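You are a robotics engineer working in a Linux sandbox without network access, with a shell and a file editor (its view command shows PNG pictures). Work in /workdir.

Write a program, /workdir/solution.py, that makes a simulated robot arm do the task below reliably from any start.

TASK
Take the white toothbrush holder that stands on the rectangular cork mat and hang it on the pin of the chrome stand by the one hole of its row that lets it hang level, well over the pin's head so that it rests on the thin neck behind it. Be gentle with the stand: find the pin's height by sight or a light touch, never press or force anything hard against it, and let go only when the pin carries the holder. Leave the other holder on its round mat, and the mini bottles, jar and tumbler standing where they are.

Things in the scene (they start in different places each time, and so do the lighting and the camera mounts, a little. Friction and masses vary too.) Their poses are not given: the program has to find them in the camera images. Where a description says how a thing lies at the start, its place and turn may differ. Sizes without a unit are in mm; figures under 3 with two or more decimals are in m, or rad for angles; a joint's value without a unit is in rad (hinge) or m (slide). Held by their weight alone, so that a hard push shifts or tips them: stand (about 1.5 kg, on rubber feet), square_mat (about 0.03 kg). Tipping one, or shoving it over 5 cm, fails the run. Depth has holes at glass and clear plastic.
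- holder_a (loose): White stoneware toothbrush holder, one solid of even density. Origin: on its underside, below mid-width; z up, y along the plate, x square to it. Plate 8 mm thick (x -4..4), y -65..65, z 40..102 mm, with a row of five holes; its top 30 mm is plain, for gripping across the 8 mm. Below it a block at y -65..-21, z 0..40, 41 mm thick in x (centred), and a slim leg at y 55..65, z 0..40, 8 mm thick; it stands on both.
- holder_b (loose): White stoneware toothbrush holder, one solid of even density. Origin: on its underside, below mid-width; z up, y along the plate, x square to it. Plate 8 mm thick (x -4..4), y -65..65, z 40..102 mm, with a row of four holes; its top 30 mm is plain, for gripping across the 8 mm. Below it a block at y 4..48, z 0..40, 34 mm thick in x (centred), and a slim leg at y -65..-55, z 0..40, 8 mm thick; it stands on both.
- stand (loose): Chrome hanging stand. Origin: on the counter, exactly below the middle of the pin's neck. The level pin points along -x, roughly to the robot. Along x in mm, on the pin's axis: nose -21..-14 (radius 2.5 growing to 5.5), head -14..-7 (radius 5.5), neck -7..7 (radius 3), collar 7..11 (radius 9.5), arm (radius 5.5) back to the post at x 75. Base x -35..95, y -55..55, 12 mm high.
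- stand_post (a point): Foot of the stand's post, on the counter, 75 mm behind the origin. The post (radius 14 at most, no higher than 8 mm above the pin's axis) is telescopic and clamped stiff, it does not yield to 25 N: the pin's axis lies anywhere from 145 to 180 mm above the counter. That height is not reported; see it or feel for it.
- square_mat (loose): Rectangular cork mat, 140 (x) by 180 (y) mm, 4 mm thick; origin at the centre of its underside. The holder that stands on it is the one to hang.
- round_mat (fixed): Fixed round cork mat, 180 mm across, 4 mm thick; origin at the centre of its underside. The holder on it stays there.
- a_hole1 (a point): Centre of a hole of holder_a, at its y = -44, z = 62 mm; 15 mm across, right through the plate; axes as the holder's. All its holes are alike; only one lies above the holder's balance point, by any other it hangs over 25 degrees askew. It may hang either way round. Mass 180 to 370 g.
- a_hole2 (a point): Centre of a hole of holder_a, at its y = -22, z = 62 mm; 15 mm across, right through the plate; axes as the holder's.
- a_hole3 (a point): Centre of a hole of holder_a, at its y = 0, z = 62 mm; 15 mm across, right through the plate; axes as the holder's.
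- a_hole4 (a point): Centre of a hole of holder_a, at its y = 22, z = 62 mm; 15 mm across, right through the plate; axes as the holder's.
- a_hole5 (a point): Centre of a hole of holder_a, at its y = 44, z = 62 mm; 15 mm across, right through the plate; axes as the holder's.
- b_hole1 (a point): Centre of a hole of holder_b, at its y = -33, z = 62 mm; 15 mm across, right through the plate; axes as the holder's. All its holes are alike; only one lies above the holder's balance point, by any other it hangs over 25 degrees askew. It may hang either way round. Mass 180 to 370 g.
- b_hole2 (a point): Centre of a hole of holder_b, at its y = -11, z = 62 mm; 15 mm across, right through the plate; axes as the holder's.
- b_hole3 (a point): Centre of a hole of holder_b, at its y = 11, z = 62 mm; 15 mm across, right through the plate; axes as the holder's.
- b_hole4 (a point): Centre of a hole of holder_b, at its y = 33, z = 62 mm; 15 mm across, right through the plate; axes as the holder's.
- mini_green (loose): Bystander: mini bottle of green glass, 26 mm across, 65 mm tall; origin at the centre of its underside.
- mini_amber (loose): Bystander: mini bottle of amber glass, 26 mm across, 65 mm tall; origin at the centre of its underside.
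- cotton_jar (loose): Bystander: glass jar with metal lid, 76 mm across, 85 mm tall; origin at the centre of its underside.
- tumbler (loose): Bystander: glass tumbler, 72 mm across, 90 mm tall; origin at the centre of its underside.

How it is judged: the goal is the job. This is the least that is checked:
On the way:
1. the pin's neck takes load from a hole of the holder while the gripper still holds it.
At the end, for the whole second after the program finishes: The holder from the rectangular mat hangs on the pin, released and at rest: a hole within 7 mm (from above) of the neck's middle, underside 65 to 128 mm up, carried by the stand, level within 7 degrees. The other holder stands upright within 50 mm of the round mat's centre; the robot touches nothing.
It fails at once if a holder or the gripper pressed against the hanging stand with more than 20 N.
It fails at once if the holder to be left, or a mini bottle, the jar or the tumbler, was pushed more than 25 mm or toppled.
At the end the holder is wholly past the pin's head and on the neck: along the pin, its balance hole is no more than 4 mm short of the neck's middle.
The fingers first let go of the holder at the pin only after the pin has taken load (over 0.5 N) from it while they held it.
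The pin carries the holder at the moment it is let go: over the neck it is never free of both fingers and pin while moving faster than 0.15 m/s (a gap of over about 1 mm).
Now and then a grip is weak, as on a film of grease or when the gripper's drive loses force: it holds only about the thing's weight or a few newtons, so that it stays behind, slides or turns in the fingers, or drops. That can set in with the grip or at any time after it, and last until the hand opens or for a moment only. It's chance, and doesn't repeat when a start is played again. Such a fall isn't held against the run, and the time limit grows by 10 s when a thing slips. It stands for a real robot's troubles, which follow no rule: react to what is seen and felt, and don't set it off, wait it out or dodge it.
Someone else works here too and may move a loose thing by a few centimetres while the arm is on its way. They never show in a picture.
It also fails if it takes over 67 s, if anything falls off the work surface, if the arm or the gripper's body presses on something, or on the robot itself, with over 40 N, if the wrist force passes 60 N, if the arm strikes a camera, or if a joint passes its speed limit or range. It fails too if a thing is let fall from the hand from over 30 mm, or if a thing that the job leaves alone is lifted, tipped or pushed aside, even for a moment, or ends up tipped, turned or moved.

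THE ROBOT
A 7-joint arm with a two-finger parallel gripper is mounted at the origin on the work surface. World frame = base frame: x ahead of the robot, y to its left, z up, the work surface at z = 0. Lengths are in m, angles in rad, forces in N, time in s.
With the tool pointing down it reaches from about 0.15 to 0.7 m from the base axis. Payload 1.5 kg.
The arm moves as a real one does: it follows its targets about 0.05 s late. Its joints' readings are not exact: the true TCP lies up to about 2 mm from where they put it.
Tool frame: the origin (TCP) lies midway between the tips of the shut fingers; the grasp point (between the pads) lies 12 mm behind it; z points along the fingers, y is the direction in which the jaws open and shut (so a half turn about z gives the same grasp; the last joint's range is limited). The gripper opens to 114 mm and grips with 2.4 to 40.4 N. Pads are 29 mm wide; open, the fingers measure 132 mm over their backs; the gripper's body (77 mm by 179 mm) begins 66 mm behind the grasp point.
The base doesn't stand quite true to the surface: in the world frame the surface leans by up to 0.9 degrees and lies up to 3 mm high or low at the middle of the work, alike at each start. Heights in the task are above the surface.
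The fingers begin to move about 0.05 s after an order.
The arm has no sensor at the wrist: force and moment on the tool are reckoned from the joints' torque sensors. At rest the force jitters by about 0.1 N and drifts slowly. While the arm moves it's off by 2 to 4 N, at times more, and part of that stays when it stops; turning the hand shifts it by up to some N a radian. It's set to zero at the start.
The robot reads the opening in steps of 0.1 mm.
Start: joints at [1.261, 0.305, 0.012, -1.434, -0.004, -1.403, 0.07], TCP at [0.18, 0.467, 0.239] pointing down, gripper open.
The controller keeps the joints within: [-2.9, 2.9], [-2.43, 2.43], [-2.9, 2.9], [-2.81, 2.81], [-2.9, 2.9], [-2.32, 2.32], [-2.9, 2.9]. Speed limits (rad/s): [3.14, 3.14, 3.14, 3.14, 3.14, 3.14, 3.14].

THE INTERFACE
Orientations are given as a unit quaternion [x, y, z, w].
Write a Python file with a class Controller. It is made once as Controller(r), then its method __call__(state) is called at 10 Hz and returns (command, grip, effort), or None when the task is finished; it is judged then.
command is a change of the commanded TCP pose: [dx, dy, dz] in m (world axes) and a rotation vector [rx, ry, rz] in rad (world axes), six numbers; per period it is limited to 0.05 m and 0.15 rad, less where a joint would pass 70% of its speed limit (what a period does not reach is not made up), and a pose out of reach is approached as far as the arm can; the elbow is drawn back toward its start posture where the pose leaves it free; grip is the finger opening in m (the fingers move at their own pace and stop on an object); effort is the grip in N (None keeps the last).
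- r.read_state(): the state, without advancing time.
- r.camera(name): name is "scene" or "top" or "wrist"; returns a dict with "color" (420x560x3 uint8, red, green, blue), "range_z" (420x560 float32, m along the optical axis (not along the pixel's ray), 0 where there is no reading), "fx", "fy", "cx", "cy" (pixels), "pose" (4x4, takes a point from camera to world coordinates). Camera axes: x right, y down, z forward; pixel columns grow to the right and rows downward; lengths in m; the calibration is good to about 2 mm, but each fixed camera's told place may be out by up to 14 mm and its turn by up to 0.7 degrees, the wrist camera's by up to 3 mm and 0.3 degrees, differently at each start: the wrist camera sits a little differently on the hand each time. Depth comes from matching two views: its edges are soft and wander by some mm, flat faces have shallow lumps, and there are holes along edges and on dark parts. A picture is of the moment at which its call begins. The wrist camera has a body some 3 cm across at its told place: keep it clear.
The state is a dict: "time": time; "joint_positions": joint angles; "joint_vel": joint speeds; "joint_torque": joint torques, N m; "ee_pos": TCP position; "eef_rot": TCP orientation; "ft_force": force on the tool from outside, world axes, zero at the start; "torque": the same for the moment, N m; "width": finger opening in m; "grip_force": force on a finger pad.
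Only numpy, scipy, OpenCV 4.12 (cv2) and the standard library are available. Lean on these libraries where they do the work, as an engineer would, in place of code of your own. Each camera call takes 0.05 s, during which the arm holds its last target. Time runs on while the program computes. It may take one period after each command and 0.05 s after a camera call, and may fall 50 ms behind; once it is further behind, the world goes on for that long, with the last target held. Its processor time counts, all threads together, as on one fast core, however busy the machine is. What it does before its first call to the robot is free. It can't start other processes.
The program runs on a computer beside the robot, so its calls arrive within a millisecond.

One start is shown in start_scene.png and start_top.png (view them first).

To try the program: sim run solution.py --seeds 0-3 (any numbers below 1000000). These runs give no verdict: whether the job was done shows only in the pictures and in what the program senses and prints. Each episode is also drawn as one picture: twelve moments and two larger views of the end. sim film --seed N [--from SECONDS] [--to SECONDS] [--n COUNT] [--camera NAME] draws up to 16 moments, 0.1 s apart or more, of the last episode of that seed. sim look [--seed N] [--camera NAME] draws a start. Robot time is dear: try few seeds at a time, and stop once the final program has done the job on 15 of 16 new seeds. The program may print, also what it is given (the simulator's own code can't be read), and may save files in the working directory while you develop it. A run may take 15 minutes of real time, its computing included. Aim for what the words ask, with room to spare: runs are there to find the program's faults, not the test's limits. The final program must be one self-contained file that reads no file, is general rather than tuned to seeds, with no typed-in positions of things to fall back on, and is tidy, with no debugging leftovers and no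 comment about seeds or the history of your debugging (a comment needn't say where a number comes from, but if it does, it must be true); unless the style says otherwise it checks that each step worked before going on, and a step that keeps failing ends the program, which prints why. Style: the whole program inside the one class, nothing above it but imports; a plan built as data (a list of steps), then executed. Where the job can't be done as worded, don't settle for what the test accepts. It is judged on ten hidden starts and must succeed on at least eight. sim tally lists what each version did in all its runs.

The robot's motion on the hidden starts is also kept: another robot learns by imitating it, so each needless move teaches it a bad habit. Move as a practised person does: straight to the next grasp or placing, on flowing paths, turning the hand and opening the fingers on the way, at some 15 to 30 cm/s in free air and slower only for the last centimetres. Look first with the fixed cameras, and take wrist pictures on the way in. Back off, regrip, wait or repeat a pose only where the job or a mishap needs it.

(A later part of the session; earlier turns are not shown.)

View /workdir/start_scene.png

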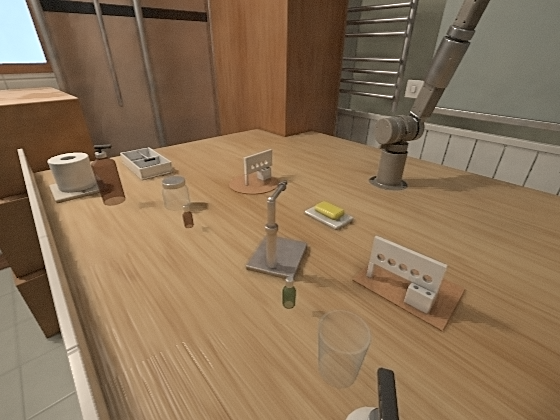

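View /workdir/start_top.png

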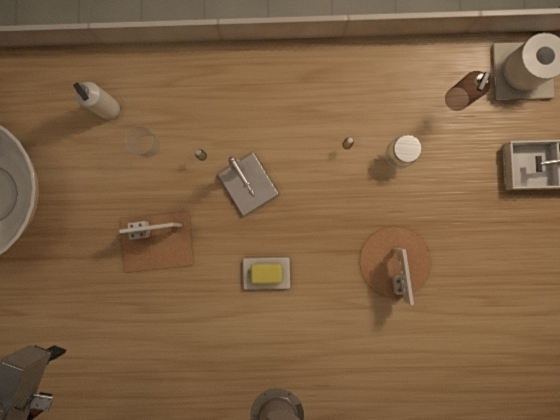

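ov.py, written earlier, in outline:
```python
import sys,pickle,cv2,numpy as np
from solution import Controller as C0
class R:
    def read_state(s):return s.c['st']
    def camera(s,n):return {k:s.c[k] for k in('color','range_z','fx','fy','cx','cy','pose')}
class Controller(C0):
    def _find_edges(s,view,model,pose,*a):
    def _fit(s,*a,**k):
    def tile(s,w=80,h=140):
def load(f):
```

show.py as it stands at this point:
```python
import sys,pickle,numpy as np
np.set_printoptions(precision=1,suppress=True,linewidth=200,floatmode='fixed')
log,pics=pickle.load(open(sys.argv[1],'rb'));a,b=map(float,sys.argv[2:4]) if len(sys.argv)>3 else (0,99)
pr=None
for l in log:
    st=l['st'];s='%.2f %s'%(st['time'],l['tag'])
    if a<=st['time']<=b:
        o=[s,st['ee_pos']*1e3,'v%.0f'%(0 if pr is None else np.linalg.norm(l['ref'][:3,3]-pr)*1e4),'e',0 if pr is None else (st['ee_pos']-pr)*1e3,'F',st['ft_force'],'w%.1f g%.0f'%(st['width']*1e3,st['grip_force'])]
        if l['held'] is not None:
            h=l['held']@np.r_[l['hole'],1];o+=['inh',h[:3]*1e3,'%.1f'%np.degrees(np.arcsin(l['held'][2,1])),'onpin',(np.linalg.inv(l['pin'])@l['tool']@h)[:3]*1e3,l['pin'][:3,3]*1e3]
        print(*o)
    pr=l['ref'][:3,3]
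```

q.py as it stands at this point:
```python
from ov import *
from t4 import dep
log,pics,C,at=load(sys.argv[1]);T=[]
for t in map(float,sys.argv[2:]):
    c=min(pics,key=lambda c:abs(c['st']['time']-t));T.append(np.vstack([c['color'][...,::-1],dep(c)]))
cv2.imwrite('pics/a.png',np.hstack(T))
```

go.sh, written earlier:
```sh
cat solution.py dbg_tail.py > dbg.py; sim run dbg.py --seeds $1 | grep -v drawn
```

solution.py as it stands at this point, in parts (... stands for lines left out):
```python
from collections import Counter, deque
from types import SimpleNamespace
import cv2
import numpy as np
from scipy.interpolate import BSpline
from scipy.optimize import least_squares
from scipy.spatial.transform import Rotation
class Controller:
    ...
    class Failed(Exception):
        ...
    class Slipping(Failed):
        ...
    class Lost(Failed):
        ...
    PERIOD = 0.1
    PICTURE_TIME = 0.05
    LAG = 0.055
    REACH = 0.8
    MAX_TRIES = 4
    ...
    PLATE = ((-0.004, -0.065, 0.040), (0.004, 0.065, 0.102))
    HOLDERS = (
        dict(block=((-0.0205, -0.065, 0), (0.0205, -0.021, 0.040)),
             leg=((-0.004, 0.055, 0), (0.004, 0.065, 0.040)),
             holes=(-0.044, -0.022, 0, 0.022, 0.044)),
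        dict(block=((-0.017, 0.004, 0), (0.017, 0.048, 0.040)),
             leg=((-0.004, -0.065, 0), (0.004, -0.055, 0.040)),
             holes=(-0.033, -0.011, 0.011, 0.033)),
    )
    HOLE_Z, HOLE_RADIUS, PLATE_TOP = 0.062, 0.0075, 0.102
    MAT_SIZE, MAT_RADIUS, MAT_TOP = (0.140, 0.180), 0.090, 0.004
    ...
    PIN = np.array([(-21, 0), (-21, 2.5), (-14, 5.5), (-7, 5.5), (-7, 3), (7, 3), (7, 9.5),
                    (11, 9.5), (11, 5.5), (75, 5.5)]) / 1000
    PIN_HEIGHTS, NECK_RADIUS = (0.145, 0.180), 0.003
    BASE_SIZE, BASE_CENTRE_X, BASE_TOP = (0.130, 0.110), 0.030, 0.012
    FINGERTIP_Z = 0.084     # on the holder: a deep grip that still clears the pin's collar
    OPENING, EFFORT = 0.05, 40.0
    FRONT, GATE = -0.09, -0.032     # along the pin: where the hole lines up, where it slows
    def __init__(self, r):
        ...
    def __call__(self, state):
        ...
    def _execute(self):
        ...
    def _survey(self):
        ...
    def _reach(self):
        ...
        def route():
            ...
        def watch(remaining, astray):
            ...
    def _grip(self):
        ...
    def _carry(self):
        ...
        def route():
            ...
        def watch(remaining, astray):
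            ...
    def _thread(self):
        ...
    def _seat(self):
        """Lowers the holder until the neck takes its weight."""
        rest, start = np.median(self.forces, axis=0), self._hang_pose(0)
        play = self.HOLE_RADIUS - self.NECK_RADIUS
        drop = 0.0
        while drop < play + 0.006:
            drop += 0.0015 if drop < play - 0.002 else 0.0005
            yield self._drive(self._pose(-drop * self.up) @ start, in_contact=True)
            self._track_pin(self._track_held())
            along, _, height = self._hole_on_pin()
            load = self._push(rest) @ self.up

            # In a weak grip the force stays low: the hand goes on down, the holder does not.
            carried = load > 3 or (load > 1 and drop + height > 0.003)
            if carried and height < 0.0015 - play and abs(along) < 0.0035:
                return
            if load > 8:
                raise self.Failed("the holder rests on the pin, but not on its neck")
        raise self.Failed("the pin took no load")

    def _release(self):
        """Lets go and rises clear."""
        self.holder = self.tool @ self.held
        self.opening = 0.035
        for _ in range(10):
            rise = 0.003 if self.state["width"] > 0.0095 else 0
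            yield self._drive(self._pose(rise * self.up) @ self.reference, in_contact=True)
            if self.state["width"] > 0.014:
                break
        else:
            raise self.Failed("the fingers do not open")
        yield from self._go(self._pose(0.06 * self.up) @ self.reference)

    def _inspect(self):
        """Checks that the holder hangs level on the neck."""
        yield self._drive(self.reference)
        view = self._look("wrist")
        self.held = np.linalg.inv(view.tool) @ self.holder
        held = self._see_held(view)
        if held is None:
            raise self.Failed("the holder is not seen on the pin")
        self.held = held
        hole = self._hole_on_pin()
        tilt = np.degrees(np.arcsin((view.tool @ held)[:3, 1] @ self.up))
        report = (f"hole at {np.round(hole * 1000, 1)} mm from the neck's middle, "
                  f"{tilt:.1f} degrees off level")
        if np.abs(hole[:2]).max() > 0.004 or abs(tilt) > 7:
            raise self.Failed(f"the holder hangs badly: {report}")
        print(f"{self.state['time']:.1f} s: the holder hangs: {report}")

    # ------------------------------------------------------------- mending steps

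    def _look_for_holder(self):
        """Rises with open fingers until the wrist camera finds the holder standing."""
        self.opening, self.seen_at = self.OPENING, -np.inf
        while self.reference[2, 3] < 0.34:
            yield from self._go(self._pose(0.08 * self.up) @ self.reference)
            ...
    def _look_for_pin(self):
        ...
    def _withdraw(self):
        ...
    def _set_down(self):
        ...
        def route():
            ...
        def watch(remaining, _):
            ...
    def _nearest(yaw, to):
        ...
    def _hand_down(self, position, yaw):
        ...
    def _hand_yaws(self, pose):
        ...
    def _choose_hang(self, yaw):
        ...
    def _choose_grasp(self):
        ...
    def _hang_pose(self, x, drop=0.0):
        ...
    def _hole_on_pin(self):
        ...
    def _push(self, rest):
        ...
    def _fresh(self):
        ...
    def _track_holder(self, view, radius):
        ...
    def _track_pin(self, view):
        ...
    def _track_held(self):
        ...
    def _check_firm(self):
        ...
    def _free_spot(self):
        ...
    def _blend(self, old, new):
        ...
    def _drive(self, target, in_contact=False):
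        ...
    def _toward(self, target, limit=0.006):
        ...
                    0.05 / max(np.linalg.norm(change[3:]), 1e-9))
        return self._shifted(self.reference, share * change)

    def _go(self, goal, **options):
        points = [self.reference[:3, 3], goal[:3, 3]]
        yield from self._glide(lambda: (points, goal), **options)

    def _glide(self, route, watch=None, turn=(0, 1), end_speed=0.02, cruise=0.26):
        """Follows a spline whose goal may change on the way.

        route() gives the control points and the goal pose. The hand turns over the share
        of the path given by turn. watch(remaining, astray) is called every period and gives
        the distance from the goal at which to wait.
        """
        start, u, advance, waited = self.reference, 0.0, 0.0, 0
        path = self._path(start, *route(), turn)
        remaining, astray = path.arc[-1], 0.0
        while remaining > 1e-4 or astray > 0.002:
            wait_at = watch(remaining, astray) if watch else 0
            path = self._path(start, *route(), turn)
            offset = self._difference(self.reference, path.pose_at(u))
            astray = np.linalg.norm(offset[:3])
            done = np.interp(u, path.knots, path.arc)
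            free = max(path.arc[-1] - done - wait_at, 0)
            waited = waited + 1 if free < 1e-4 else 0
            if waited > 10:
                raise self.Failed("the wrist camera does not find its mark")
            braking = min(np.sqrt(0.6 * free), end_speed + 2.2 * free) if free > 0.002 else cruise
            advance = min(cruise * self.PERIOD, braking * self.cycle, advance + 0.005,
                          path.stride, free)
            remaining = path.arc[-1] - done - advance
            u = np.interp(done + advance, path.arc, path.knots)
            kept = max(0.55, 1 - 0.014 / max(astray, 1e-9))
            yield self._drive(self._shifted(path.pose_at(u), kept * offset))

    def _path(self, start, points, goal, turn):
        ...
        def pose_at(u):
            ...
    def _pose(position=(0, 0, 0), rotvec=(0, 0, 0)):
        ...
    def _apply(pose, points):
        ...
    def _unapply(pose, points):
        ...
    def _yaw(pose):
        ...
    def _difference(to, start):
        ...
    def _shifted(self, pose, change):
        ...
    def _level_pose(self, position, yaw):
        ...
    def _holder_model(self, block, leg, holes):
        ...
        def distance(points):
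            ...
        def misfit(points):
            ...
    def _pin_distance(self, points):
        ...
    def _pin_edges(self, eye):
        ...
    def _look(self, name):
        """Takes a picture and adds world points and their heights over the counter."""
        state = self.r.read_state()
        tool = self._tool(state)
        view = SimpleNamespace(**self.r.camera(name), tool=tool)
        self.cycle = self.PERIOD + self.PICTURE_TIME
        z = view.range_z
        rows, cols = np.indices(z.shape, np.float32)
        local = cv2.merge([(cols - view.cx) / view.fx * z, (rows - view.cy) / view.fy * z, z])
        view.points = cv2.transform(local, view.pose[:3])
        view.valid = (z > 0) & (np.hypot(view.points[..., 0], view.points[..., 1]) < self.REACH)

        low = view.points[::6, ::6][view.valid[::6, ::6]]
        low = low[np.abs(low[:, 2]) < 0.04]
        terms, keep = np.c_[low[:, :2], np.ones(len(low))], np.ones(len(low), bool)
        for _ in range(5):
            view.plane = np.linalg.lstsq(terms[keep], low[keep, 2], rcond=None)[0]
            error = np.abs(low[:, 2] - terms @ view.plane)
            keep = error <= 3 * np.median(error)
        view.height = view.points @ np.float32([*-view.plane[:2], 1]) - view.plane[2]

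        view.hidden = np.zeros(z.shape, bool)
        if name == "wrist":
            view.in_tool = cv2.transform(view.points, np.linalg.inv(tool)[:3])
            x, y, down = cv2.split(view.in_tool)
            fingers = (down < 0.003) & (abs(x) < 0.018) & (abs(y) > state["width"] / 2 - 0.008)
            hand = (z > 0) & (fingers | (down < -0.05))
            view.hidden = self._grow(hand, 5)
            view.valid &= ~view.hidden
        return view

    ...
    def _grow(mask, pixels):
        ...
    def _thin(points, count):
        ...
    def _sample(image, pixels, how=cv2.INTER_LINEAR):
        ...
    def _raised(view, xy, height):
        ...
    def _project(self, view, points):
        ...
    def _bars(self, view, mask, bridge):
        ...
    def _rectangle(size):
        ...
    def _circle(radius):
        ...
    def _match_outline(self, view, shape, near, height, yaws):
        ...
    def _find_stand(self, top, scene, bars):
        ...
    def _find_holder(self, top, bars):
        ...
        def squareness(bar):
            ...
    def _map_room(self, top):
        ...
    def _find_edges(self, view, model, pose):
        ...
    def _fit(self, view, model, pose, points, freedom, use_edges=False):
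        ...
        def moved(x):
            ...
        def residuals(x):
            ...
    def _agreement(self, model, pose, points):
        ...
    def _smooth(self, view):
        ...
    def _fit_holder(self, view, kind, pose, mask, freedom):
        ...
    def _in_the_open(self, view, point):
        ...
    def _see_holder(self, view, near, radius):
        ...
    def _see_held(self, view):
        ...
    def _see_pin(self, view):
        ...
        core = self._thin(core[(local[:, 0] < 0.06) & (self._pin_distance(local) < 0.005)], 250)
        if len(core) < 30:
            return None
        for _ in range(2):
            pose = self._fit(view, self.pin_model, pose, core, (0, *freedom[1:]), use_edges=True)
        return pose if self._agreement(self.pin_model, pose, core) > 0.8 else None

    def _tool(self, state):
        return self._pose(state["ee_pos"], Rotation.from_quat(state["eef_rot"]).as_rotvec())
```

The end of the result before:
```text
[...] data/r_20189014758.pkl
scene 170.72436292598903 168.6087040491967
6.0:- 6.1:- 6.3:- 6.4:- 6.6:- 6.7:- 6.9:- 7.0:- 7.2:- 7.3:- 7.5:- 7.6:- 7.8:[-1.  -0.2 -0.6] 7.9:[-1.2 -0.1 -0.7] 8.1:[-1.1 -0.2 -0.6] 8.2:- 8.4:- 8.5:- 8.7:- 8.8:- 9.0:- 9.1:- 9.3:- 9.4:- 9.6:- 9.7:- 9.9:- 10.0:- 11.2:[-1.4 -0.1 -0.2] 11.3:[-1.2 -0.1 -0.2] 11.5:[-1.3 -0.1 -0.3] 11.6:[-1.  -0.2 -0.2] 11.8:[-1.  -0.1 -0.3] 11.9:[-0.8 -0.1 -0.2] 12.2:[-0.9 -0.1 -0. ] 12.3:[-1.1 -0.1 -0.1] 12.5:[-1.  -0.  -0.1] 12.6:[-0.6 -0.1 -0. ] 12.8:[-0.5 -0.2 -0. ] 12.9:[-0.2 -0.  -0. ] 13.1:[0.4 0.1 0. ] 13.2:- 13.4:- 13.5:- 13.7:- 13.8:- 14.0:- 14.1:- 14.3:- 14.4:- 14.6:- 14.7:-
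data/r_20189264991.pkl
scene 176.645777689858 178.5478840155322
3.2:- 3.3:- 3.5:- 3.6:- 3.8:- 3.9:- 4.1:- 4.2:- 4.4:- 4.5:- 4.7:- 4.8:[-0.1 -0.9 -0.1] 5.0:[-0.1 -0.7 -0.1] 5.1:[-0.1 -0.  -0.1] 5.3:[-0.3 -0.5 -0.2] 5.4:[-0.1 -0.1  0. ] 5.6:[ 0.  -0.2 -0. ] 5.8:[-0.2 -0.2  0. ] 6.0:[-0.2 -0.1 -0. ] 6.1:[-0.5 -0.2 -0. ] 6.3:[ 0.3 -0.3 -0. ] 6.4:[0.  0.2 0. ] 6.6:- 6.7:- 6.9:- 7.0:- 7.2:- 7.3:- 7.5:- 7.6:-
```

```bash
cd /workdir; cat > q2.py <<'E'
from ov import *
log,pics,C,at=load(sys.argv[1])
def tr(fr,ev,arg):
    if fr.f_code.co_name!=sys.argv[2]:return
    if ev=='return':
        L=fr.f_locals;print('line',fr.f_lineno,arg is not None,{k:(len(v) if k in('core','points','bars','block') else v) for k,v in L.items() if k in('crest','core','points','bars','long','nose_seen','shift','shifts_','block','misfits')},[(b.length,b.width) for b in L.get('bars',[])])
    return tr
A=C._agreement
C._agreement=lambda *a:(print('agr',A(*a)),A(*a))[1]
for t in map(float,sys.argv[3:]):
    c=min(pics,key=lambda c:abs(c['st']['time']-t));v=at(c);sys.settrace(tr);getattr(C,sys.argv[2])(v,*((C.holder[:2,3],.13) if 'holder' in sys.argv[2] else ()));sys.settrace(None)
E
python3 q2.py data/r_20189014758.pkl _see_pin 8.06 8.2 9 10
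```

```text
agr 1.0
line 913 True {'crest': np.float32(0.17607285), 'bars': 1, 'long': np.False_, 'points': 300, 'nose_seen': True, 'shift': np.float64(0.007010450720474733), 'core': 175} [(np.float64(0.02510269362244688), np.float64(0.008511214257060223))]
line 878 False {} []
line 878 False {} []
line 878 False {} []
```

```bash
cd /workdir; python3 - <<'E'
s=open('solution.py').read()
a='''            fingers = (down < 0.003) & (abs(x) < 0.018) & (abs(y) > state["width"] / 2 - 0.008)
'''
assert a in s
s=s.replace(a,'''            beyond_pads = abs(y) - state["width"] / 2
            fingers = ((down < 0.003) & (abs(x) < 0.018)
                       & (beyond_pads > -0.008) & (beyond_pads < 0.016 - down / 2))
''')
open('solution.py','w').write(s)
E
python3 q2.py data/r_20189014758.pkl _see_pin 8.06 8.2 9 10; wc -l solution.py; grep -c "def _glide" solution.py;  sh go.sh 10-15 | tee out.txt
```

```text
agr 1.0
line 915 True {'crest': np.float32(0.17607285), 'bars': 1, 'long': np.False_, 'points': 300, 'nose_seen': True, 'shift': np.float64(0.007010450720474733), 'core': 175} [(np.float64(0.02510269362244688), np.float64(0.008511214257060223))]
agr 0.996
line 915 True {'crest': np.float32(0.17539422), 'bars': 1, 'long': np.False_, 'points': 300, 'nose_seen': True, 'shift': np.float64(0.004997817923660365), 'core': 250} [(np.float64(0.02862324674782224), np.float64(0.015721420230907807))]
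agr 1.0
line 915 True {'crest': np.float32(0.1770555), 'bars': 1, 'long': np.False_, 'points': 300, 'nose_seen': True, 'shift': np.float64(-0.00017737373431096423), 'core': 250} [(np.float64(0.03872796409841539), np.float64(0.01694728436598822))]
agr 1.0
line 915 True {'crest': np.float32(0.17711121), 'bars': 1, 'long': np.False_, 'points': 300, 'nose_seen': True, 'shift': np.float64(0.0008292975001197786), 'core': 250} [(np.float64(0.03958453376422977), np.float64(0.01590225467896092))]
918 solution.py
1
seed 10: ran (13.75 s, 0.5 s of it while the program computed)
  peaks (forces smoothed over 0.04 s; joint_speed as a share of its limit): {'wrist_N': 7.88, 'joint_speed': 0.36}
  printed:
    12.3 s: the holder hangs: hole at [-0.3  0.8 -4.5] mm from the neck's middle, -0.9 degrees off level
    /workdir/data/r_20321559918.pkl
seed 11: ran (13.99 s, 0.34 s of it while the program computed)
  peaks (forces smoothed over 0.04 s; joint_speed as a share of its limit): {'wrist_N': 8.44, 'joint_speed': 0.3}
  printed:
    12.6 s: the holder hangs: hole at [ 0.5  0.4 -4.7] mm from the neck's middle, 0.9 degrees off level
    /workdir/data/r_20321722961.pkl
seed 12: ran (13.59 s, 0.29 s of it while the program computed)
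  peaks (forces smoothed over 0.04 s; joint_speed as a share of its limit): {'wrist_N': 6.49, 'joint_speed': 0.44}
  printed:
    12.2 s: the holder hangs: hole at [-0.9 -0.  -4.3] mm from the neck's middle, 0.5 degrees off level
    /workdir/data/r_20322058098.pkl
seed 13: ran (13.19 s, 0.34 s of it while the program computed)
  peaks (forces smoothed over 0.04 s; joint_speed as a share of its limit): {'wrist_N': 6.62, 'joint_speed': 0.35}; upsets: ['stand was moved 32 mm at 2.7 s']
  printed:
    11.3 s: inspect: the holder hangs badly: hole at [-0.1 -8.7 -4.9] mm from the neck's middle, -0.0 degrees off level
    11.5 s: inspect: the holder hangs badly: hole at [ -0.3 -15.7  -4.2] mm from the neck's middle, -1.1 degrees off level
    11.6 s: inspect: the holder hangs badly: hole at [ -1.  -16.4  -5.7] mm from the neck's middle, 3.2 degrees off level
    11.8 s: inspect: the holder hangs badly: hole at [ -0.4 -11.5  -5.1] mm from the neck's middle, 2.6 degrees off level
    giving up: inspect has failed 4 times
    /workdir/data/r_20321568808.pkl
seed 14: ran (13.12 s, 0.17 s of it while the program computed)
  peaks (forces smoothed over 0.04 s; joint_speed as a share of its limit): {'wrist_N': 7.17, 'joint_speed': 0.45}
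  printed:
    11.8 s: the holder hangs: hole at [ 0.6  0.4 -4.3] mm from the neck's middle, -0.3 degrees off level
    /workdir/data/r_20370819068.pkl
seed 15: ran (13.37 s, 0.17 s of it while the program computed)
  peaks (forces smoothed over 0.04 s; joint_speed as a share of its limit): {'wrist_N': 6.85, 'joint_speed': 0.26}
  printed:
    12.0 s: the holder hangs: hole at [-0.3  0.1 -4.8] mm from the neck's middle, -0.8 degrees off level
    /workdir/data/r_20370968337.pkl
6 run
```

```bash
cd /workdir; python3 show.py data/r_20321568808.pkl | cut -c1-175;python3 q.py data/r_20321568808.pkl 9.6 11.3 11.6; cp $(ls -t pics/film*_13.png | head -1) pics/b.png
```

View /workdir/pics/a.png

View /workdir/pics/b.png

```text
0.00 survey [177.4 465.5 236.5] v0 e 0 F [0.0 0.0 0.0] w114.2 g0
0.10 reach [177.6 465.5 236.5] v50 e [ 0.2 -0.1  0.0] F [ 0.3  0.2 -0.0] w111.8 g0
0.63 reach [177.9 464.0 237.2] v100 e [-1.3  3.1  0.7] F [1.5 0.7 0.7] w53.7 g0
0.73 reach [178.4 458.3 237.8] v150 e [-4.2  6.8  1.4] F [-0.5  2.8 -0.0] w50.5 g0
0.83 reach [185.3 445.6 238.2] v200 e [-2.6  8.2  1.8] F [2.1 0.4 0.7] w50.1 g0
0.93 reach [192.2 428.8 238.2] v250 e [-2.7 10.1  2.0] F [ 0.3  1.4 -0.2] w50.0 g0
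1.03 reach [200.4 407.5 238.2] v260 e [-3.2 12.3  2.2] F [-0.4  1.5  1.4] w50.0 g0
1.13 reach [209.8 383.2 238.1] v260 e [-2.8 12.4  2.3] F [ 1.0  1.8 -0.0] w50.0 g0
1.23 reach [219.0 358.6 237.7] v260 e [-2.7 12.1  2.2] F [0.9 1.3 1.0] w50.0 g0
1.33 reach [228.0 334.0 237.2] v260 e [-2.8 11.8  2.0] F [2.5 1.3 0.6] w50.0 g0
1.43 reach [236.6 309.6 236.7] v260 e [-3.2 11.8  1.7] F [0.6 1.2 0.5] w50.0 g0
1.53 reach [245.4 285.3 236.1] v260 e [-3.5 11.8  1.5] F [ 0.8  1.5 -0.4] w50.0 g0
1.63 reach [254.4 260.9 235.5] v260 e [-3.7 11.8  1.3] F [1.6 0.1 0.4] w50.0 g0
1.73 reach [263.3 236.5 234.9] v260 e [-3.8 11.8  1.2] F [0.9 0.2 0.2] w50.0 g0
1.83 reach [272.2 212.2 234.3] v260 e [-3.9 11.9  1.0] F [1.2 0.0 1.9] w50.0 g0
1.93 reach [281.3 187.8 233.7] v260 e [-4.0 11.9  0.9] F [1.4 0.9 0.4] w50.0 g0
2.03 reach [290.4 162.8 233.0] v260 e [-3.9 11.2  0.8] F [ 1.2 -0.3  0.3] w50.0 g0
2.13 reach [299.6 137.3 232.3] v260 e [-3.7 10.0  0.7] F [1.8 1.6 0.6] w50.0 g0
2.23 reach [308.6 113.0 231.7] v260 e [-3.8 10.1  0.9] F [0.9 0.3 0.3] w50.0 g0
2.33 reach [315.9  88.1 230.3] v260 e [-5.6  9.6  0.2] F [ 1.6 -0.4  0.7] w50.0 g0
2.43 reach [322.7  63.4 228.8] v260 e [-7.9  9.2 -0.3] F [-0.1  1.3  0.1] w50.0 g0
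2.53 reach [331.7  39.6 228.0] v260 e [-7.9  9.7 -0.2] F [1.7 1.8 1.1] w50.0 g0
2.63 reach [341.5  16.4 227.2] v260 e [-7.2 10.8  0.0] F [ 1.6 -0.1  1.4] w50.0 g0
2.73 reach [350.6  -5.7 226.2] v260 e [-7.2 13.2  0.2] F [1.0 1.6 1.0] w50.0 g0
2.83 reach [360.1 -29.7 225.1] v260 e [-6.8 13.5  0.4] F [ 1.1  1.0 -0.0] w50.0 g0
2.93 reach [369.3 -53.3 223.9] v260 e [-6.6 14.1  0.7] F [1.8 0.1 0.5] w50.0 g0
3.03 reach [378.5 -77.1 222.5] v260 e [-6.4 14.6  0.9] F [ 1.1 -0.1  0.3] w50.0 g0
3.13 reach [ 387.9 -101.4  220.9] v260 e [-6.1 14.7  1.2] F [ 1.6 -0.2  0.2] w50.0 g0
3.23 reach [ 396.9 -126.5  219.2] v260 e [-6.2 13.8  1.7] F [2.1 0.6 1.1] w50.0 g0
3.33 reach [ 406.2 -150.3  216.9] v260 e [-5.9 14.3  2.0] F [1.8 1.1 1.2] w50.0 g0
3.48 reach [ 415.8 -172.5  214.1] v260 e [-5.3 16.2  2.5] F [2.4 2.6 0.4] w50.0 g0
3.63 reach [ 425.2 -197.3  210.6] v225 e [-4.9 15.4  3.4] F [2.5 2.7 2.1] w50.0 g0
3.78 reach [ 431.8 -219.5  204.6] v226 e [-2.5 13.9  5.2] F [3.6 1.5 1.8] w50.0 g0
3.93 reach [ 435.4 -239.1  192.2] v261 e [-0.2  2.0 14.0] F [ 1.4 -0.4  3.3] w50.0 g0
4.08 reach [ 438.4 -240.6  168.2] v240 e [ 3.9 -0.6 16.0] F [ 1.1 -1.0  2.7] w50.0 g0
4.23 reach [ 439.9 -237.9  142.6] v160 e [ 5.9  1.5 14.5] F [ 5.0 -0.2  2.4] w50.0 g0
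4.38 reach [ 439.1 -238.1  122.0] v108 e [ 5.3  1.0 10.0] F [ 4.8 -0.7  0.2] w50.0 g0
4.53 reach [ 437.9 -237.6  108.1] v72 e [4.3 1.5 6.8] F [ 2.1 -0.0  0.9] w50.0 g0
4.68 reach [ 436.9 -236.6   98.2] v32 e [3.4 2.4 4.1] F [1.6 0.8 1.6] w50.0 g0
4.78 reach [ 436.7 -237.0   92.6] v23 e [3.2 2.0 1.7] F [ 1.6 -0.2 -0.0] w50.0 g0
4.88 grip [ 435.7 -237.0   89.6] v0 e [2.2 2.0 1.0] F [2.5 0.4 1.0] w50.0 g0
4.98 grip [ 435.5 -237.7   87.8] v0 e [ 2.0  1.4 -0.8] F [1.6 0.6 1.1] w47.5 g0
5.08 grip [ 434.8 -237.7   86.4] v0 e [ 1.3  1.3 -2.2] F [ 2.0 -0.3  1.4] w37.7 g0
5.18 grip [ 434.6 -238.0   86.3] v0 e [ 1.1  1.1 -2.2] F [1.8 0.4 1.1] w26.6 g0
5.28 grip [ 434.7 -238.4   87.3] v0 e [ 1.2  0.7 -1.2] F [0.7 0.8 1.7] w15.4 g0
5.38 carry [ 434.9 -238.6   87.8] v50 e [ 1.4  0.4 -0.8] F [ 1.5  1.3 -0.8] w7.9 g40 inh [-0.4 -1.5 21.0] -0.7 onpin [ -82.1 -226.4  -94.1] [520.1 -15.3 163.4]
5.58 carry [ 434.7 -238.0   89.9] v100 e [ 1.2  1.1 -3.6] F [ 1.7 -0.2 -1.7] w7.9 g40 inh [-0.5 -1.5 21.0] -0.6 onpin [ -82.4 -225.9  -91.9] [520.1 -15.3 163.4]
5.73 carry [ 431.3 -236.5   96.9] v150 e [-2.0  2.4 -6.6] F [ 1.5  0.7 -2.4] w7.9 g40 inh [-0.6 -1.5 21.0] -0.6 onpin [ -85.8 -224.4  -84.9] [520.1 -15.3 163.4]
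5.88 carry [ 434.6 -238.0  110.8] v200 e [ 1.4 -0.2 -7.7] F [ 1.4  1.0 -2.2] w7.9 g40 inh [-0.6 -1.5 21.0] -0.6 onpin [ -82.2 -225.8  -71.0] [520.1 -15.3 163.4]
6.03 carry [ 434.6 -236.6  128.2] v249 e [  1.8  -1.9 -10.0] F [ 2.8  0.3 -2.9] w7.9 g40 inh [-0.6 -1.5 21.0] -0.6 onpin [ -82.0 -224.3  -53.7] [520.1 -15.3 163.4]
6.13 carry [ 430.5 -232.8  150.2] v255 e [ -1.6  -6.8 -11.3] F [ 1.6 -1.3 -2.6] w7.9 g40 inh [-0.6 -1.5 21.0] -0.6 onpin [ -86.2 -220.4  -31.7] [520.1 -15.3 163.4]
6.23 carry [ 432.5 -221.8  171.8] v258 e [  1.6 -14.3  -7.2] F [ 2.4 -1.8 -0.6] w7.9 g40 inh [-0.6 -1.5 21.0] -0.6 onpin [ -84.1 -209.2  -10.2] [520.1 -15.3 163.4]
6.33 carry [ 431.7 -198.6  184.4] v260 e [  2.3 -16.7   2.1] F [ 1.9 -0.1 -1.5] w7.9 g40 inh [-0.6 -1.5 21.0] -0.6 onpin [ -85.3 -185.9    2.2] [520.1 -15.3 163.4]
6.43 carry [ 431.7 -171.1  186.2] v260 e [  3.2 -15.2   3.1] F [ 2.4  0.8 -1.6] w7.9 g40 inh [-0.6 -1.5 21.0] -0.6 onpin [ -85.9 -158.5    3.8] [520.1 -15.3 163.4]
6.53 carry [ 431.0 -142.3  186.6] v260 e [  2.8 -12.3   2.2] F [ 1.3 -0.4 -1.2] w7.9 g40 inh [-0.6 -1.5 21.0] -0.6 onpin [ -87.3 -129.6    4.0] [520.1 -15.3 163.4]
6.63 carry [ 430.8 -117.1  187.9] v243 e [  2.2 -13.1   1.8] F [ 1.0 -0.3 -1.9] w7.9 g40 inh [-0.6 -1.5 21.0] -0.6 onpin [ -88.2 -104.5    5.0] [520.1 -15.3 163.4]
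6.73 carry [431.4 -91.4 189.4] v166 e [  2.3 -11.6   1.4] F [ 0.3 -0.7 -2.6] w7.9 g40 inh [-0.8 -1.5 20.9] -0.5 onpin [-60.6 -43.3  12.8] [492.3 -50.9 156.5]
6.88 carry [430.5 -75.8 190.1] v151 e [  8.2 -11.1   2.3] F [ 3.2 -1.3 -0.5] w7.9 g40 inh [-0.7 -1.6 21.0] -0.6 onpin [-62.1 -27.6  13.4] [492.5 -50.9 156.5]
7.03 carry [425.9 -60.2 188.8] v119 e [  7.1 -10.2   2.0] F [ 5.4 -2.0 -0.7] w7.9 g40 inh [-0.6 -1.7 21.0] -0.7 onpin [-67.3 -11.9  12.0] [492.5 -51.0 156.4]
7.18 carry [424.4 -47.2 187.1] v116 e [-1.8 -6.1  3.0] F [ 1.7 -1.2 -0.3] w7.9 g40 inh [-0.7 -1.6 20.9] -0.6 onpin [-69.5   0.9  10.3] [492.6 -51.1 156.3]
7.33 carry [429.5 -39.2 182.2] v80 e [-7.2  5.1  1.8] F [-0.7  2.6 -2.1] w7.9 g40 inh [-0.5 -1.7 20.9] -0.5 onpin [-64.9   9.2   5.4] [492.6 -51.1 156.3]
7.48 carry [438.2 -46.5 179.4] v41 e [-6.0  0.0  0.9] F [-1.2  2.0 -0.8] w7.9 g40 inh [-0.4 -1.7 20.9] -0.6 onpin [-55.9   2.3   2.7] [492.4 -51.1 156.2]
7.63 carry [445.6 -46.1 178.2] v89 e [-2.5  1.7  0.3] F [ 0.3  0.4 -0.7] w7.9 g40 inh [-0.4 -1.7 20.9] -0.5 onpin [-48.3   2.8   1.3] [492.2 -51.1 156.3]
7.78 carry [452.2 -46.5 177.5] v53 e [-4.7  2.2  0.3] F [ 0.1  0.8 -1.0] w7.9 g40 inh [-0.4 -1.7 20.9] -0.6 onpin [-41.8   3.0   0.5] [492.4 -51.1 156.3]
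7.93 thread [459.1 -48.3 177.0] v38 e [-3.2  1.0 -0.0] F [-1.1  1.1 -0.3] w7.9 g40 inh [-0.4 -1.7 20.9] -0.6 onpin [-35.0   1.4   0.0] [492.4 -51.1 156.3]
8.03 thread [466.4 -48.8 176.5] v41 e [ 0.5  1.1 -0.5] F [ 2.4  0.9 -1.1] w7.9 g40 inh [-0.4 -1.6 21.0] -0.6 onpin [-27.6   0.9  -0.6] [492.5 -51.1 156.3]
8.18 thread [466.5 -49.1 176.7] v40 e [-3.5  0.8 -0.4] F [-1.2  0.6 -1.3] w7.9 g40 inh [-0.4 -1.6 21.0] -0.6 onpin [-27.6   0.8  -0.4] [492.5 -51.1 156.4]
8.33 thread [472.3 -49.4 177.2] v42 e [-1.7  0.8 -0.0] F [ 2.2  1.3 -1.7] w7.9 g40 inh [-0.3 -1.6 21.0] -0.7 onpin [-22.0   0.8   0.0] [492.8 -51.2 156.3]
8.48 thread [477.3 -50.2 177.1] v44 e [-0.9  0.2 -0.1] F [ 1.4  0.6 -1.0] w7.9 g40 inh [-0.2 -1.6 21.0] -0.8 onpin [-17.2   0.3  -0.1] [493.2 -51.2 156.4]
8.63 thread [480.8 -50.2 177.2] v39 e [-1.8  0.3 -0.1] F [ 1.0 -0.6 -1.5] w7.9 g40 inh [-0.2 -1.5 21.0] -0.9 onpin [-13.7   0.3  -0.1] [493.2 -51.2 156.4]
8.78 thread [485.3 -50.5 177.2] v40 e [-1.2  0.2 -0.1] F [ 2.3  0.3 -1.2] w7.9 g40 inh [-0.3 -1.5 21.0] -0.6 onpin [-9.2  0.0 -0.0] [493.2 -51.2 156.4]
8.93 thread [488.9 -50.8 177.3] v20 e [-1.6 -0.0 -0.0] F [ 2.2  0.4 -1.7] w7.9 g40 inh [-0.4 -1.5 21.0] -0.6 onpin [-5.7 -0.1 -0.0] [493.2 -51.2 156.4]
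9.08 thread [492.9 -51.6 177.2] v21 e [ 0.3 -0.8 -0.1] F [ 0.0  1.2 -1.5] w7.9 g40 inh [-0.5 -1.6 20.9] -0.4 onpin [-1.7 -1.0 -0.1] [493.2 -51.2 156.4]
9.23 seat [493.2 -50.3 177.0] v15 e [-1.5  0.5 -0.2] F [ 0.2  0.3 -2.6] w7.9 g40 inh [-0.5 -1.7 20.9] -0.5 onpin [-1.5  0.4 -0.2] [493.2 -51.2 156.4]
9.38 seat [493.3 -50.6 176.4] v15 e [-1.4  0.2  0.6] F [-1.8 -0.3 -2.0] w7.9 g40 inh [-0.5 -1.6 20.9] -0.4 onpin [-1.4  0.1 -0.8] [493.2 -51.2 156.4]
9.53 seat [493.9 -50.7 175.9] v5 e [-0.8  0.1  1.6] F [-4.2 -0.7 -0.9] w7.9 g40 inh [-0.5 -1.5 20.9] -0.5 onpin [-0.7  0.1 -1.4] [493.2 -51.2 156.4]
9.68 seat [494.7 -50.7 174.6] v5 e [-0.0  0.0  0.8] F [-3.1  0.2  1.3] w8.0 g15 inh [-0.5 -1.5 20.9] -0.4 onpin [ 0.1 -0.0 -2.7] [493.2 -51.2 156.4]
9.83 seat [494.9 -50.8 173.9] v5 e [0.2 0.0 0.6] F [-2.6  0.1  1.5] w8.0 g15 inh [-0.4 -1.4 21.0] -0.5 onpin [ 0.5  0.0 -3.5] [493.2 -51.2 156.4]
9.98 release [494.4 -50.8 173.5] v0 e [-0.3 -0.0  0.7] F [-3.4  0.2  3.5] w8.0 g15 inh [-0.5 -1.4 20.9] -0.5 onpin [-0.1 -0.1 -3.8] [493.2 -51.2 156.4]
10.13 release [496.2 -51.0 173.4] v30 e [ 1.5 -0.2  0.6] F [-2.1  0.5  2.3] w10.4 g2 inh [-0.5 -1.4 20.9] -0.5 onpin [ 1.8 -0.2 -3.9] [493.2 -51.2 156.4]
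10.23 release [500.3 -50.5 173.6] v50 e [ 5.6  0.3 -2.1] F [2.9 0.4 0.7] w20.2 g0 inh [-0.5 -1.4 20.9] -0.5 onpin [ 6.1  0.4 -3.7] [493.2 -51.2 156.4]
10.33 release [495.1 -50.1 175.3] v100 e [ 0.5  0.7 -5.5] F [ 0.1  1.8 -1.3] w31.1 g0 inh [-0.5 -1.4 20.9] -0.5 onpin [ 0.6  0.7 -2.1] [493.2 -51.2 156.4]
10.43 release [494.9 -50.4 182.7] v119 e [ 0.3  0.5 -8.0] F [1.5 0.6 0.6] w34.5 g0 inh [-0.5 -1.4 20.9] -0.5 onpin [0.4 0.4 5.4] [493.2 -51.2 156.4]
10.53 release [495.3 -50.8 195.2] v93 e [ 0.9  0.3 -7.4] F [1.4 0.1 1.0] w35.0 g0 inh [-0.5 -1.4 20.9] -0.5 onpin [ 1.0  0.2 17.9] [493.2 -51.2 156.4]
10.63 release [495.4 -51.1 207.1] v72 e [ 1.0  0.0 -4.8] F [ 2.6  0.4 -1.1] w35.0 g0 inh [-0.5 -1.4 20.9] -0.5 onpin [ 1.2 -0.0 29.8] [493.2 -51.2 156.4]
10.73 release [495.0 -51.1 215.7] v56 e [ 0.7  0.1 -3.4] F [1.3 1.7 0.1] w35.0 g0 inh [-0.5 -1.4 20.9] -0.5 onpin [ 1.0  0.0 38.4] [493.2 -51.2 156.4]
10.83 release [494.7 -51.1 222.2] v44 e [ 0.4  0.1 -2.6] F [1.4 1.7 0.4] w35.0 g0 inh [-0.5 -1.4 20.9] -0.5 onpin [ 0.7  0.0 44.9] [493.2 -51.2 156.4]
10.93 release [494.5 -51.2 227.1] v34 e [ 0.2  0.1 -2.1] F [2.6 0.5 0.1] w35.0 g0 inh [-0.5 -1.4 20.9] -0.5 onpin [ 0.5  0.0 49.8] [493.2 -51.2 156.4]
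11.03 release [494.4 -51.2 230.9] v27 e [ 0.1  0.1 -1.7] F [0.8 0.5 0.2] w35.0 g0 inh [-0.5 -1.4 20.9] -0.5 onpin [ 0.4  0.0 53.6] [493.2 -51.2 156.4]
11.13 release [494.3 -51.2 233.9] v4 e [ 0.1  0.0 -1.4] F [0.7 0.9 0.0] w35.0 g0 inh [-0.5 -1.4 20.9] -0.5 onpin [ 0.3  0.0 56.6] [493.2 -51.2 156.4]
11.23 inspect [494.4 -51.3 235.5] v0 e [ 0.2 -0.0 -0.2] F [ 1.0  0.6 -0.0] w35.0 g0 inh [-0.5 -1.4 20.9] -0.5 onpin [ 0.4 -0.0 58.2] [493.2 -51.2 156.4]
11.33 inspect [494.2 -51.2 235.5] v0 e [ 0.0  0.1 -0.2] F [ 1.2  1.0 -0.2] w35.0 g0 inh [-8.7 -1.9 84.1] -0.5 onpin [-0.1 -8.7 -4.9] [493.2 -51.2 156.4]
11.48 inspect [494.2 -51.3 235.5] v0 e [ 0.0  0.0 -0.2] F [0.9 1.0 0.0] w35.0 g0 inh [-15.7  -2.0  83.5] 0.6 onpin [ -0.3 -15.7  -4.2] [493.2 -51.2 156.4]
11.63 inspect [494.2 -51.3 235.5] v0 e [ 0.0  0.0 -0.3] F [ 0.8  0.9 -0.2] w35.0 g0 inh [-16.4  -2.8  85.0] -3.6 onpin [ -1.0 -16.4  -5.7] [493.2 -51.2 156.4]
11.78 inspect [494.2 -51.3 235.6] v0 e [ 0.0  0.0 -0.2] F [ 0.7  0.1 -0.1] w35.0 g0 inh [-11.5  -2.2  84.4] -3.1 onpin [ -0.4 -11.5  -5.1] [493.2 -51.2 156.4]
```

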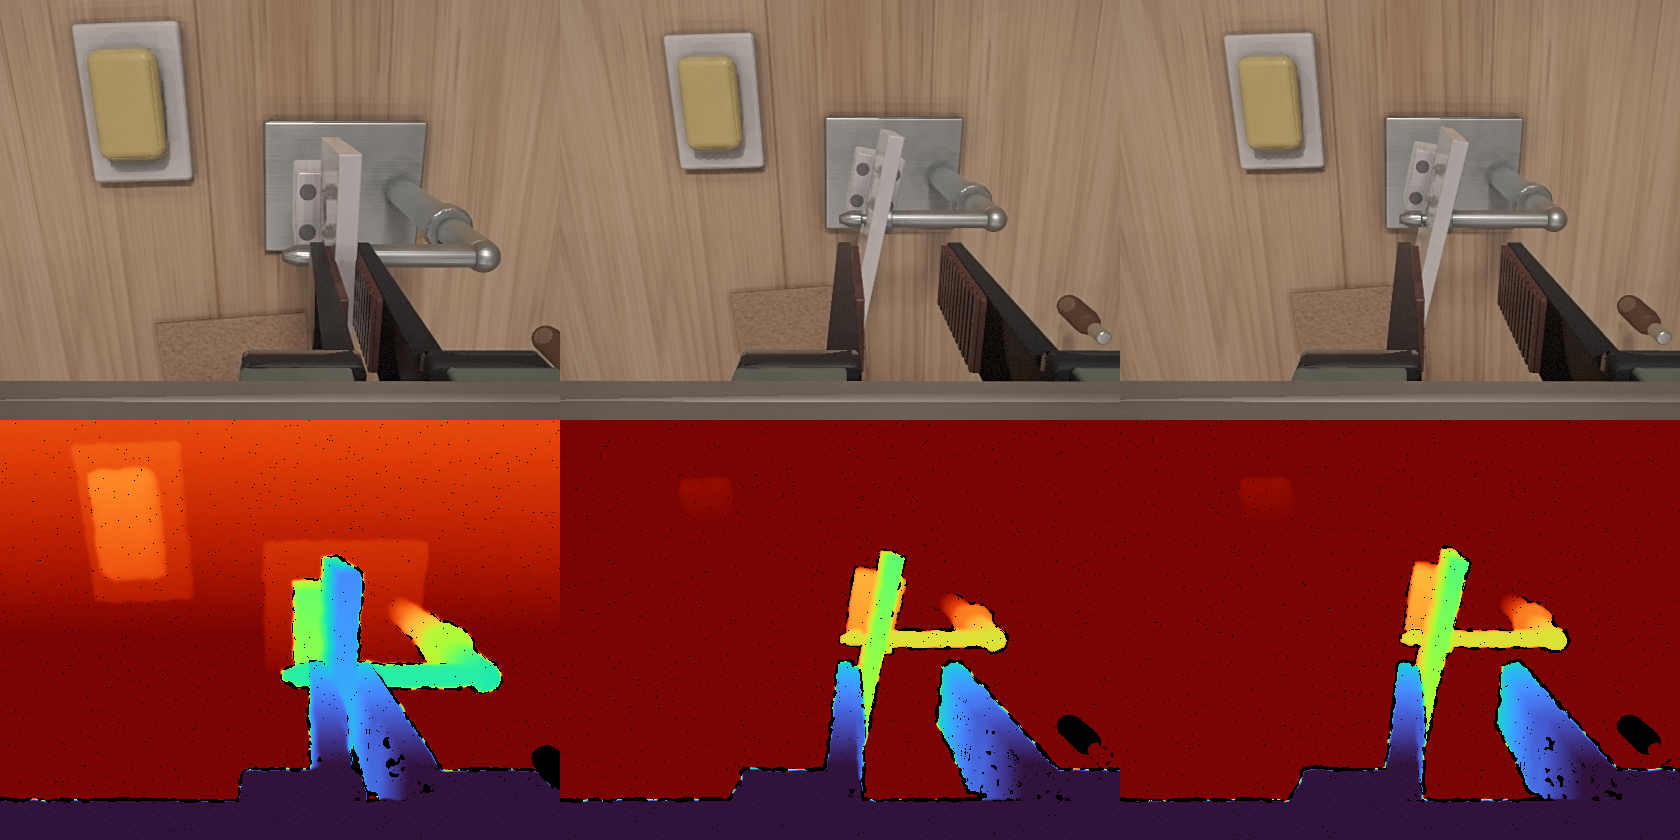

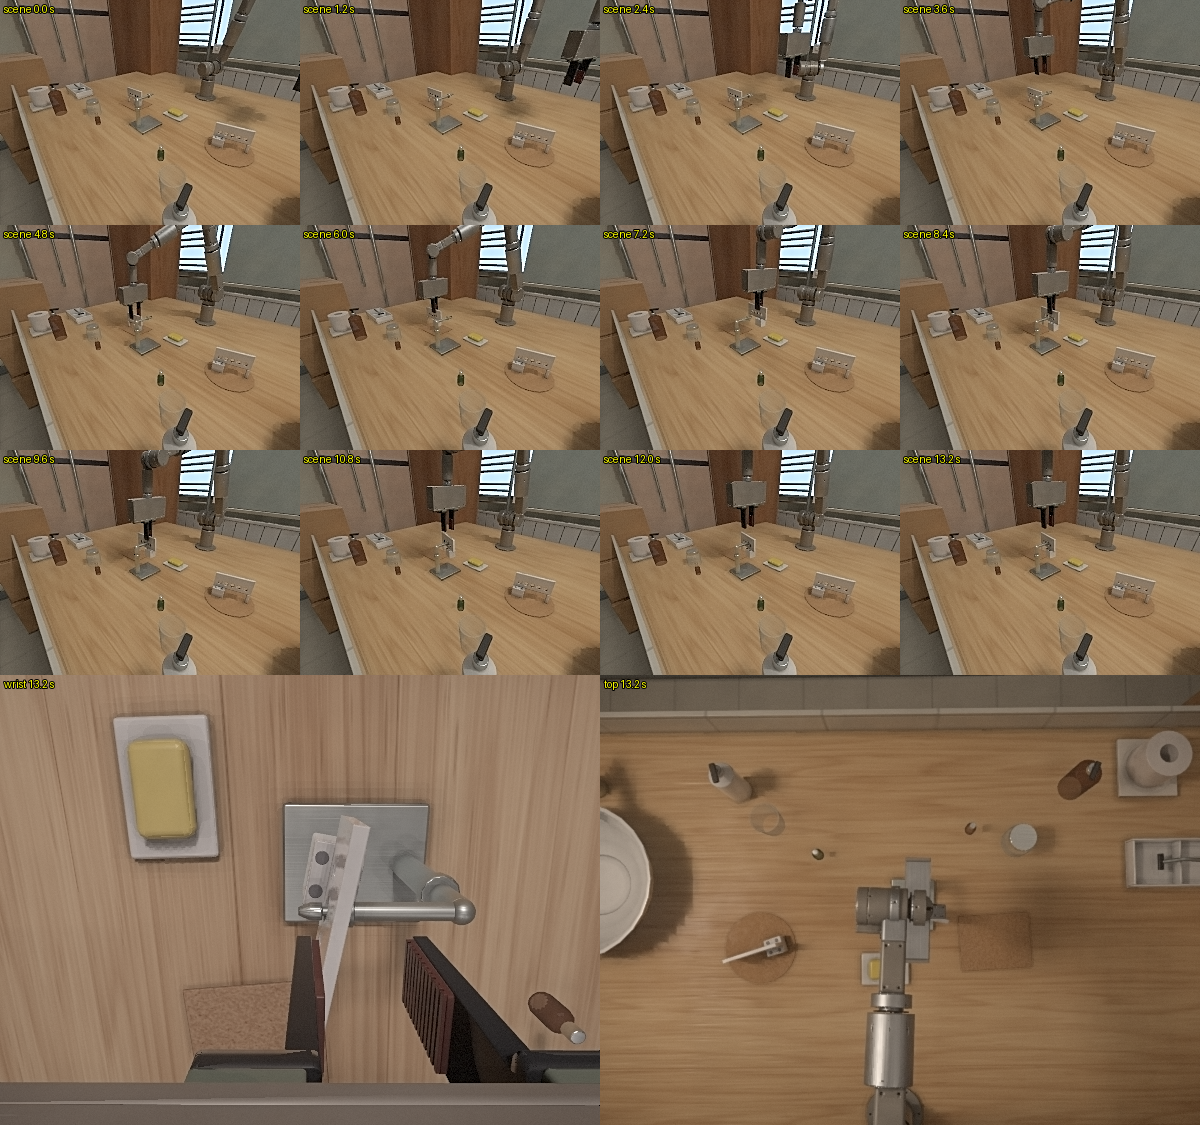

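```bash
cd /workdir; python3 - <<'E'
s=open('solution.py').read()
def rep(a,b):
    global s
    assert s.count(a)==1,a
    s=s.replace(a,b)
def between(a,b,new):
    global s
    i=s.index(a);j=s.index(b,i);s=s[:i]+new+s[j:]
between("    def _release(","    # ------------------------------------------------------------- mending",'''    def _release(self):
        """Lets go and rises, once the fingers are too wide to brush the holder."""
        self.opening = self.OPENING
        for _ in range(10):
            yield self._drive(self.reference, in_contact=True)
            if self.state["width"] > 0.028:
                break
        else:
            raise self.Failed("the fingers do not open")
        yield from self._go(self._pose(0.055 * self.up) @ self.reference, end_speed=0.05)

    def _inspect(self):
        """Checks that the holder hangs still and level on the neck."""
        recent = deque(maxlen=3)
        for _ in range(30):
            recent.append(self._see_hanging(self._look("wrist")))
            if len(recent) == 3 and (np.ptp(recent, axis=0) < (0.0008, 0.001, 0.015)).all():
                break
            yield self._drive(self.reference)
        else:
            raise self.Failed("the holder keeps swinging")
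        along, height, tilt = np.mean(recent, axis=0)
        report = (f"{along * 1000:.1f} mm from the neck's middle, its hole {-height * 1000:.1f} mm "
                  f"below the pin's axis, {np.degrees(tilt):.1f} degrees off level")
        if abs(along) > 0.004 or abs(tilt) > np.radians(7):
            raise self.Failed(f"the holder hangs badly: {report}")
        print(f"{self.state['time']:.1f} s: the holder hangs {report}")

''')
rep('''    def _tool(self, state):''','''    def _see_hanging(self, view):
        """From the plate's top edge: the hole's place along and over the pin, and the tilt."""
        local = cv2.transform(view.points, np.linalg.inv(self.pin)[:3])
        x, y, z = cv2.split(local)
        top = local[view.valid & self._smooth(view) & (abs(x) < 0.03) & (abs(y) < 0.09)
                    & (abs(z - 0.035) < 0.015)]
        if len(top) < 100:
            raise self.Failed("the holder is not seen on the pin")
        along, height = np.polyfit(top[:, 1], top[:, ::2], 1).T
        return along[1], height[1] - (self.PLATE_TOP - self.HOLE_Z), np.arctan(height[0])

    def _tool(self, state):''')
rep("carried = load > 3 or","carried = load > 3.2 or")
open('solution.py','w').write(s)
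E
cat > q3.py <<'E'
from ov import *
for f in sys.argv[1:]:
  log,pics,C,at=load(f)
  for c in pics:
    if c['tag']=='inspect':print(f,np.array(C._see_hanging(at(c)))*(1e3,1e3,57.3))
E
python3 q3.py data/r_203*.pkl
cat > inj_tail.py <<'E'

Dbg = Controller
class Controller(Dbg):
    n=0;on=False;done=False
    def _see_pin(s,v):
        p=super()._see_pin(v)
        if MODE=='block' and p is not None and not s.done: p=p@s._pose((0,.0065,0))
        return p
    def __call__(s, st):
        o=super().__call__(st)
        if o is None: return o
        c,w,e=o
        if s.name=='withdraw':s.done=True
        if s.name==PHASE: s.n+=1
        if s.n==START and not s.done and MODE!='block': s.on=s.done=True;print('inject',st['time'])
        if s.on and MODE=='weak':
            e=2.4
            if w>.01:s.on=False
        if s.on and MODE=='drop':
            w=.02
            if st['width']>.012:s.on=False
        return c,w,e
E
cat > inj.sh <<'E'
(cat solution.py dbg_tail.py; echo "MODE='$2';PHASE='$3';START=$4"; cat inj_tail.py) > inj_$1.py; sim run inj_$1.py --seeds $1 | grep -v -E "drawn|^1 run"
E
rm data/r_197* data/r_201*; sh inj.sh 16 weak carry 1 & sh inj.sh 17 weak carry 9 & sh inj.sh 18 drop carry 9 & sh inj.sh 19 block carry 0; wait
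```

```text
data/r_20321559918.pkl [-0.84 -4.38 -1.08]
data/r_20321568808.pkl [-2.85 -4.55 -1.05]
data/r_20321568808.pkl [-1.33 -4.54 -1.03]
data/r_20321568808.pkl [-1.67 -4.56  2.35]
data/r_20321568808.pkl [-1.59 -4.57  2.11]
data/r_20321722961.pkl [-0.   -4.66 -1.08]
data/r_20322058098.pkl [-1.34 -4.26 -0.61]
data/r_20370819068.pkl [-0.05 -4.44  0.15]
data/r_20370968337.pkl [ 0.06 -4.87  0.7 ]
seed 18: ran (11.02 s, 0.12 s of it while the program computed)
  peaks (forces smoothed over 0.04 s; joint_speed as a share of its limit): {'wrist_N': 5.87, 'joint_speed': 0.5}; upsets: ['stand was moved 35 mm at 5.2 s']
  printed:
    inject 5.075
    5.3 s: carry: the grip has gone weak
    5.9 s: set_down: the fingers are empty
    9.4 s: look_for_holder: the holder is not seen standing upright
    9.5 s: look_for_holder: the holder is not seen standing upright
    9.6 s: look_for_holder: the holder is not seen standing upright
    9.7 s: look_for_holder: the holder is not seen standing upright
    giving up: look_for_holder has failed 4 times
    /workdir/data/r_20499392472.pkl
seed 17: ran (15.06 s, 0.16 s of it while the program computed)
  peaks (forces smoothed over 0.04 s; joint_speed as a share of its limit): {'wrist_N': 6.64, 'joint_speed': 0.41}
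  printed:
    inject 4.9083
    5.2 s: carry: the grip has gone weak
    13.7 s: the holder hangs -0.0 mm from the neck's middle, its hole 4.7 mm below the pin's axis, -1.3 degrees off level
    /workdir/data/r_20499275463.pkl
seed 16: ran (17.07 s, 0.12 s of it while the program computed)
  peaks (forces smoothed over 0.04 s; joint_speed as a share of its limit): {'wrist_N': 7.98, 'joint_speed': 0.35}; upsets: ['stand was moved 20 mm at 9.8 s']
  printed:
    inject 6.0167
    6.4 s: carry: the grip has gone weak
    15.7 s: the holder hangs 0.1 mm from the neck's middle, its hole 4.7 mm below the pin's axis, -0.5 degrees off level
    /workdir/data/r_20499264915.pkl
seed 19: ran (14.9 s, 0.15 s of it while the program computed)
  peaks (forces smoothed over 0.04 s; joint_speed as a share of its limit): {'wrist_N': 6.43, 'joint_speed': 0.34}
  printed:
    8.6 s: thread: the stand moved
    13.6 s: the holder hangs -0.8 mm from the neck's middle, its hole 4.4 mm below the pin's axis, -1.1 degrees off level
    /workdir/data/r_20499378597.pkl
```

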